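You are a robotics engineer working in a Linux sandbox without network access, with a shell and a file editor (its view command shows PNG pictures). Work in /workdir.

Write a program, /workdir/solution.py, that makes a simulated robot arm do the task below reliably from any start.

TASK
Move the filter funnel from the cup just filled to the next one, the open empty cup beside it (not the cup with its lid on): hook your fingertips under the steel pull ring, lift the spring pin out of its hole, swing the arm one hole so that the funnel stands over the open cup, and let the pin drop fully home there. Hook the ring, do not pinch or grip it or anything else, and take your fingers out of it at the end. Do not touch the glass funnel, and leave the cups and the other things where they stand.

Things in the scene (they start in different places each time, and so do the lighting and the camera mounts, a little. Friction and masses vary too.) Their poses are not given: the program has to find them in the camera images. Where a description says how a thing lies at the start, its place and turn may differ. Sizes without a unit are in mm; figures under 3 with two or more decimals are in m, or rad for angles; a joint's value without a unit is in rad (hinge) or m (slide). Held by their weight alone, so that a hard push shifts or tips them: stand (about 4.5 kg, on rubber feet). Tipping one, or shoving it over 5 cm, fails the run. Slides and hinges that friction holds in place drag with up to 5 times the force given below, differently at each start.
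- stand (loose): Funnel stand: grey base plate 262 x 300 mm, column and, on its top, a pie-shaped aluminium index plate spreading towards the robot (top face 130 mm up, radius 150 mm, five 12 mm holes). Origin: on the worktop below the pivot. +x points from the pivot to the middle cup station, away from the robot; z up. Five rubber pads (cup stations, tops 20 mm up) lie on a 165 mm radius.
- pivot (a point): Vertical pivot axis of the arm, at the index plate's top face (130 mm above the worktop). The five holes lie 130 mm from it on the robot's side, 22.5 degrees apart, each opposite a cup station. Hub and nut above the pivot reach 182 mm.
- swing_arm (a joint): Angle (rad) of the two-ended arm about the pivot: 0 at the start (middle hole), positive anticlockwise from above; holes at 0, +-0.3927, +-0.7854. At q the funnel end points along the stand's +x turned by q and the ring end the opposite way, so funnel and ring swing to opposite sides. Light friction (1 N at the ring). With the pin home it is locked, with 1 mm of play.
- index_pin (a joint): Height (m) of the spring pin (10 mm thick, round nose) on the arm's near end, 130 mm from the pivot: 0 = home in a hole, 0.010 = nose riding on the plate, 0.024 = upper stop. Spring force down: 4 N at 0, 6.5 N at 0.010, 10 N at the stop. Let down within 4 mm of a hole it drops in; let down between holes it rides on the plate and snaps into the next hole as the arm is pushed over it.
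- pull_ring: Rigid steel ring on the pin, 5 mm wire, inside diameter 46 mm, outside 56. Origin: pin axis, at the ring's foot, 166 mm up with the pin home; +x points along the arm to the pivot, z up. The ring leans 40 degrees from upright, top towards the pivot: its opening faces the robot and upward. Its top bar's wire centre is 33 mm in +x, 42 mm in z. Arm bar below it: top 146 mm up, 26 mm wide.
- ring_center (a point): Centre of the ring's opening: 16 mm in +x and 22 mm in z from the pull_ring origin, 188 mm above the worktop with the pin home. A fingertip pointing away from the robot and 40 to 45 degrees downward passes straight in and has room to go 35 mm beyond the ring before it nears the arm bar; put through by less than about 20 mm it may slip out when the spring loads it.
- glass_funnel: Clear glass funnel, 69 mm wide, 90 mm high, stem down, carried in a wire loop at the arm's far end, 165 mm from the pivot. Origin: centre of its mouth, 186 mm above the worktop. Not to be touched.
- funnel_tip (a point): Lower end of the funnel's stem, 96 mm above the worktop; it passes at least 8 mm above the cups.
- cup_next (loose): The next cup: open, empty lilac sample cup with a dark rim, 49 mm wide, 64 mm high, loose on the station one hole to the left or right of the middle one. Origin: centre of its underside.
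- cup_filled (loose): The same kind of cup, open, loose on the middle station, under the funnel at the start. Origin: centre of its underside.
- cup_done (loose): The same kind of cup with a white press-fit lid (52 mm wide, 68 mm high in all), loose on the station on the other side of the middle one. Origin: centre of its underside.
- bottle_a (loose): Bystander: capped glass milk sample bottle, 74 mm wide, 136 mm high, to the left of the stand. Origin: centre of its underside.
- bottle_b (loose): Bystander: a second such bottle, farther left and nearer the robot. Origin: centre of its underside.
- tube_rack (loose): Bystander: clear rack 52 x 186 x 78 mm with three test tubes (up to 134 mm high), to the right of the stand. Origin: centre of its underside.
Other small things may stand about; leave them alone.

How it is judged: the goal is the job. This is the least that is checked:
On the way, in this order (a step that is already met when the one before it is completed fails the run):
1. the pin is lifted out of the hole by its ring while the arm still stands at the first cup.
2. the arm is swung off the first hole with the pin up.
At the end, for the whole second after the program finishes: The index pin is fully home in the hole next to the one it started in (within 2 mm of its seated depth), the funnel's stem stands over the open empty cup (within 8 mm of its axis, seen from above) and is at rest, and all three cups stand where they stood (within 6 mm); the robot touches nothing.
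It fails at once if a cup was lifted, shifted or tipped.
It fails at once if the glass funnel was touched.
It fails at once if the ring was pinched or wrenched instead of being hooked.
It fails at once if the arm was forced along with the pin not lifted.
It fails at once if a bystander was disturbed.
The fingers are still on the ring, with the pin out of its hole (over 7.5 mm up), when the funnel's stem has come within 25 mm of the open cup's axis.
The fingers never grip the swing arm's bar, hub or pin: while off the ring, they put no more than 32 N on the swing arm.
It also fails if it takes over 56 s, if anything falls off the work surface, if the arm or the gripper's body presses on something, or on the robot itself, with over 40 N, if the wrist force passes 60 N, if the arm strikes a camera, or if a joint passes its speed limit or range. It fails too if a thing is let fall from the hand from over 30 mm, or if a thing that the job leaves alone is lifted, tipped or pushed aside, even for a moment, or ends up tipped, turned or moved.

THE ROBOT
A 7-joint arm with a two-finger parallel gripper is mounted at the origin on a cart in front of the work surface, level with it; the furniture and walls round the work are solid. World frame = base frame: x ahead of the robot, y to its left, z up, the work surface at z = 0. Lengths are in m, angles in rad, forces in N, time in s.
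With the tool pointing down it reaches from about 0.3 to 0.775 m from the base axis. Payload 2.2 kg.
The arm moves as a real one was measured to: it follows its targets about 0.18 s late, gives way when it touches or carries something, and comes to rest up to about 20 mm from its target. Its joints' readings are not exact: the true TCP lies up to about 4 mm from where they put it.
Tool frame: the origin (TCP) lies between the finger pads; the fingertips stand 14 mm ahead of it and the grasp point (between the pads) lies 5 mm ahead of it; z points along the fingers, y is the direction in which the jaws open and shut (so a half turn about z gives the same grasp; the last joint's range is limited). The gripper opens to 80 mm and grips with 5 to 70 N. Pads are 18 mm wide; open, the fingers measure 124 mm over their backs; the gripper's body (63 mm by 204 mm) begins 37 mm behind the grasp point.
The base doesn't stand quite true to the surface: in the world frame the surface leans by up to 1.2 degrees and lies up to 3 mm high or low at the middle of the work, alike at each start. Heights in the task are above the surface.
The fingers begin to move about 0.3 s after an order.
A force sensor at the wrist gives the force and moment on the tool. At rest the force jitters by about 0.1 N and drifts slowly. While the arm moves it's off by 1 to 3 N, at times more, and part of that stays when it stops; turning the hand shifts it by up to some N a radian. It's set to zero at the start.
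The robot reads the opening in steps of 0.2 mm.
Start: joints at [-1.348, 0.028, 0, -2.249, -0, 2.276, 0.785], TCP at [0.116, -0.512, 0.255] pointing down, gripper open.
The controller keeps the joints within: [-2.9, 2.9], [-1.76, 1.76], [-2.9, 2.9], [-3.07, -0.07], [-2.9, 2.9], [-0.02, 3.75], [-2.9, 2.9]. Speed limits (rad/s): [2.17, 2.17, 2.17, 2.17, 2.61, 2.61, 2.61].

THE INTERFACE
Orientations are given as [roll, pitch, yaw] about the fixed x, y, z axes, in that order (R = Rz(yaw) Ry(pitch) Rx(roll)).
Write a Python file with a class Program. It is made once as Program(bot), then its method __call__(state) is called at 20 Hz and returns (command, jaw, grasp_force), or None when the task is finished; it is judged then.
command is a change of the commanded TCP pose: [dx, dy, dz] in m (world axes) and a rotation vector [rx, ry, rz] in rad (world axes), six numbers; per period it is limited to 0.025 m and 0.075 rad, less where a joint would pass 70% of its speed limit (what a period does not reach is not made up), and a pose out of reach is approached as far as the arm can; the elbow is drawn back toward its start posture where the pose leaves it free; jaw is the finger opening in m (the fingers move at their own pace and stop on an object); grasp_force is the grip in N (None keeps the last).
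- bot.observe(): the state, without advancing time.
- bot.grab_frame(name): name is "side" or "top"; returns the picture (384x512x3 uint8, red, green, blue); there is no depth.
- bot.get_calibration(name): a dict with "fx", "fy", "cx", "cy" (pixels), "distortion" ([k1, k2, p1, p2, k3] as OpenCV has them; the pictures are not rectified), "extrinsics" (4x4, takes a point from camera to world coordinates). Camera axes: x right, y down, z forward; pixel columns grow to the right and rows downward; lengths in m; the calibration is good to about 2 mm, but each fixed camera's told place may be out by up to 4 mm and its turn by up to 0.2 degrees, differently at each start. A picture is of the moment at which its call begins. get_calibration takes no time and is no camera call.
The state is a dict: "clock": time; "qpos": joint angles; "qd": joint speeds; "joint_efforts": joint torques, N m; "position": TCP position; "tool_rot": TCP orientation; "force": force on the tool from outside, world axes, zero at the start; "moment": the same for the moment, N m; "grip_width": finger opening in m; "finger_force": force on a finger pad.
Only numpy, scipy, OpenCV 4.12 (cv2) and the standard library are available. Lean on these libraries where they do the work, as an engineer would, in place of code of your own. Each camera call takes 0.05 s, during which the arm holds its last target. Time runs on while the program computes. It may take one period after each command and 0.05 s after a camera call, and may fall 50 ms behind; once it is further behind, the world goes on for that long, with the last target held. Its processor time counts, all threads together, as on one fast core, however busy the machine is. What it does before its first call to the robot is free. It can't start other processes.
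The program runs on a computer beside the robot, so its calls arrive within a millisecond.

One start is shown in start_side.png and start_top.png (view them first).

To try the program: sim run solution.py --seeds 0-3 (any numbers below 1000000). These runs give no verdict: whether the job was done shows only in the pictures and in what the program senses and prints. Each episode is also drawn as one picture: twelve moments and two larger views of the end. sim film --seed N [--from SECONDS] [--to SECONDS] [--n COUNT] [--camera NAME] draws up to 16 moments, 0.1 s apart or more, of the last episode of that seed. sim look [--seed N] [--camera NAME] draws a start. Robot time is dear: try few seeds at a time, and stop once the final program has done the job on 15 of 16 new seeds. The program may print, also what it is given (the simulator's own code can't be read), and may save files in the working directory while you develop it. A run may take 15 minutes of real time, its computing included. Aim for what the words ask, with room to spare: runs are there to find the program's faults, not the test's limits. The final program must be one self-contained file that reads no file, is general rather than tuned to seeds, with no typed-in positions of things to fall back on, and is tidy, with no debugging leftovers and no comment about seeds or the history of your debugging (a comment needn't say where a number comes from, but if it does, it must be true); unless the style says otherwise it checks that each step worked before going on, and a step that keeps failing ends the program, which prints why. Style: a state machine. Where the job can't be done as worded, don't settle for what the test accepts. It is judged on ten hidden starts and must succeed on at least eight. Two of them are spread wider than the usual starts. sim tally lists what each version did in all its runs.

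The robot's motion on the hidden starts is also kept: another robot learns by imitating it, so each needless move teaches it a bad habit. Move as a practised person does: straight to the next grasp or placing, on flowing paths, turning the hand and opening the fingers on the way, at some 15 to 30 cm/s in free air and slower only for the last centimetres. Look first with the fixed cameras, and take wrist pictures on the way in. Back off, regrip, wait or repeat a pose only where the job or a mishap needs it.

View /workdir/start_side.png

View /workdir/start_top.png

```bash
cd /workdir; ls -la; sim --help; sim run --help; sim look --help; nproc; python3 -V
```

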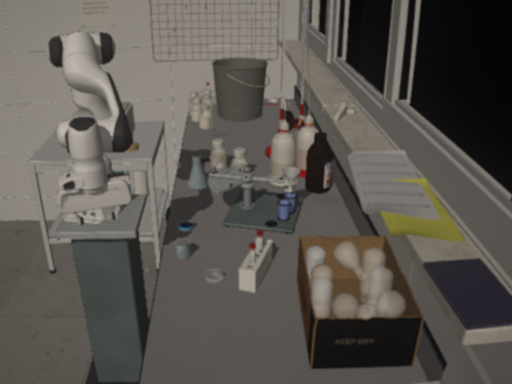

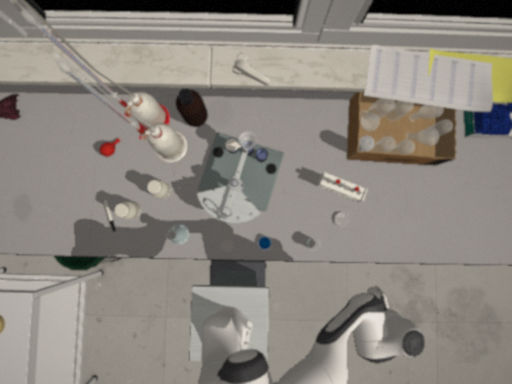

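```text
total 504
drwxr-xr-x  3 agent agent   4096 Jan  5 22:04 .
drwxr-xr-x 23 root  root    4096 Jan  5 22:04 ..
drwxr-xr-x  2 agent agent   4096 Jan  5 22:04 pics
-rw-r--r--  1 agent agent 227089 Jan  1  1970 start_side.png
-rw-r--r--  1 agent agent 272218 Jan  1  1970 start_top.png
usage: sim [-h] {run,look,film,tally} ...

positional arguments:
  {run,look,film,tally}

options:
  -h, --help            show this help message and exit
usage: sim run [-h] [--seeds SEEDS] [--film] program

positional arguments:
  program

options:
  -h, --help     show this help message and exit
  --seeds SEEDS
  --film
usage: sim look [-h] [--seed SEED] [--camera CAMERA]

options:
  -h, --help       show this help message and exit
  --seed SEED
  --camera CAMERA
4
Python 3.13.15
```

```bash
cd /workdir; mkdir -p data; cat > probe.py <<'E'
import numpy as np, pickle, time, os
class Program:
    def __init__(s,bot):
        d={}
        for n in('top','side'):
            d[n]=[bot.grab_frame(n) for i in range(4)]; d['c'+n]=bot.get_calibration(n)
        d['s']=bot.observe()
        fn='data/p_%08x.pkl'%(int(abs(d['ctop']['extrinsics'][0][3])*1e9)%(1<<32))
        pickle.dump(d,open(fn,'wb'))
        print(fn,d['ctop'],d['cside'],d['s'])
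    def __call__(s,st): return None
E
time sim run probe.py --seeds 0-1; sim look --seed 2; ls pics data; sim tally
```

```text
seed 0: ran (1.7 s)
  peaks (forces smoothed over 0.04 s; joint_speed as a share of its limit): {'wrist_N': 0.05, 'joint_speed': 0.0}
  printed:
    data/p_1b2c3e26.pkl {'fx': 348.0438508908093, 'fy': 348.0438508908093, 'cx': 254.0688841499276, 'cy': 188.72238559815673, 'distortion': array([-0.0246526,  0.       ,  0.       ,  0.       ,  0.       ]), 'extrinsics': array([[ 0.0041268 , -0.99668762,  0.08122046,  0.45588433],
           [-0.99996505, -0.00470361, -0.00691168, -0.07335256],
           [ 0.00727082, -0.0811891 , -0.9966722 ,  1.43975017],
           [ 0.        ,  0.        ,  0.        ,  1.        ]])} {'fx': 518.0311814618806, 'fy': 518.0311814618806, 'cx': 248.73884201097056, 'cy': 187.76372808905765, 'distortion': array([-0.15989415,  0.        ,  0.        ,  0.        ,  0.        ]), 'extrinsics': array([[ 0.99792471, -0.04822679,  0.04266677,  0.4655408 ],
           [-0.05891662, -0.41648412,  0.90723195, -1.79744401],
           [-0.02598285, -0.90786296, -0.41846116,  0.9137428 ],
           [ 0.        ,  0.        ,  0.        ,  1.        ]])} {'clock': 0.4, 'qpos': array([-1.34809784e+00,  2.75520495e-02,  9.82026573e-05, -2.25266297e+00,
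           -1.04770110e-06,  2.27659137e+00,  7.85400560e-01]), 'qd': array([ 5.98274909e-04, -9.50276484e-04, -3.16567115e-04,  1.50995764e-03,
            2.49082730e-03,  6.02590356e-05,  1.10153523e-03]), 'joint_efforts': array([ 2.30660358e-01, -2.95228595e+01,  2.44573069e-01,  2.14388269e+01,
            4.75105684e-01,  2.42722402e+00,  2.60630324e-02]), 'position': array([ 0.1156771 , -0.51058494,  0.25315104]), 'tool_rot': array([-3.14159076,  0.00362365, -1.34800254]), 'force': array([-0.01965133,  0.02927341,  0.03419585]), 'moment': array([-0.00112606,  0.0107707 , -0.00587676]), 'finger_force': 0.0, 'grip_width': 0.08058499999999999}
seed 1: ran (1.7 s)
  peaks (forces smoothed over 0.04 s; joint_speed as a share of its limit): {'wrist_N': 0.05, 'joint_speed': 0.0}
  printed:
    data/p_1b4e467e.pkl {'fx': 348.0438508908093, 'fy': 348.0438508908093, 'cx': 254.0688841499276, 'cy': 188.72238559815673, 'distortion': array([-0.0246526,  0.       ,  0.       ,  0.       ,  0.       ]), 'extrinsics': array([[-0.01929381, -0.99821739,  0.05647832,  0.45811469],
           [-0.99973903,  0.01857045, -0.01330474, -0.08481377],
           [ 0.01223219, -0.05672027, -0.99831517,  1.43690166],
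           [ 0.        ,  0.        ,  0.        ,  1.        ]])} {'fx': 518.0311814618806, 'fy': 518.0311814618806, 'cx': 248.73884201097056, 'cy': 187.76372808905765, 'distortion': array([-0.15989415,  0.        ,  0.        ,  0.        ,  0.        ]), 'extrinsics': array([[ 0.99883248, -0.03444177,  0.03387401,  0.48322209],
           [-0.0455633 , -0.43866255,  0.89749605, -1.79211979],
           [-0.0160521 , -0.89799161, -0.43971968,  0.93655729],
           [ 0.        ,  0.        ,  0.        ,  1.        ]])} {'clock': 0.4, 'qpos': array([-1.34810000e+00,  2.75500337e-02,  9.93638119e-05, -2.25266032e+00,
           -1.54238934e-06,  2.27659392e+00,  7.85396571e-01]), 'qd': array([ 0.0008261 , -0.00131773,  0.00107789, -0.00035042,  0.00077501,
            0.00071013,  0.00189876]), 'joint_efforts': array([ 2.27290696e-01, -2.95179901e+01,  2.48101123e-01,  2.14426286e+01,
            4.71399915e-01,  2.42909879e+00,  2.67702153e-02]), 'position': array([ 0.11567692, -0.51058675,  0.25315347]), 'tool_rot': array([-3.14159109,  0.00361644, -1.34799923]), 'force': array([ 0.05120793,  0.04008607, -0.03119936]), 'moment': array([0.00433821, 0.00039366, 0.00252026]), 'finger_force': 0.0, 'grip_width': 0.08058499999999999}
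2 run
picture: /workdir/pics/look_1.png
data:
p_1b2c3e26.pkl
p_1b4e467e.pkl

pics:
look_1.png
version 1, probe.py: 2 runs, on seeds 0-1; peak wrist force 0 N, highest fall 0 mm, largest shift of a thing to be left alone 0 mm
The program as it stands hasn't run.

real	0m13.832s
user	0m0.032s
sys	0m0.026s
```

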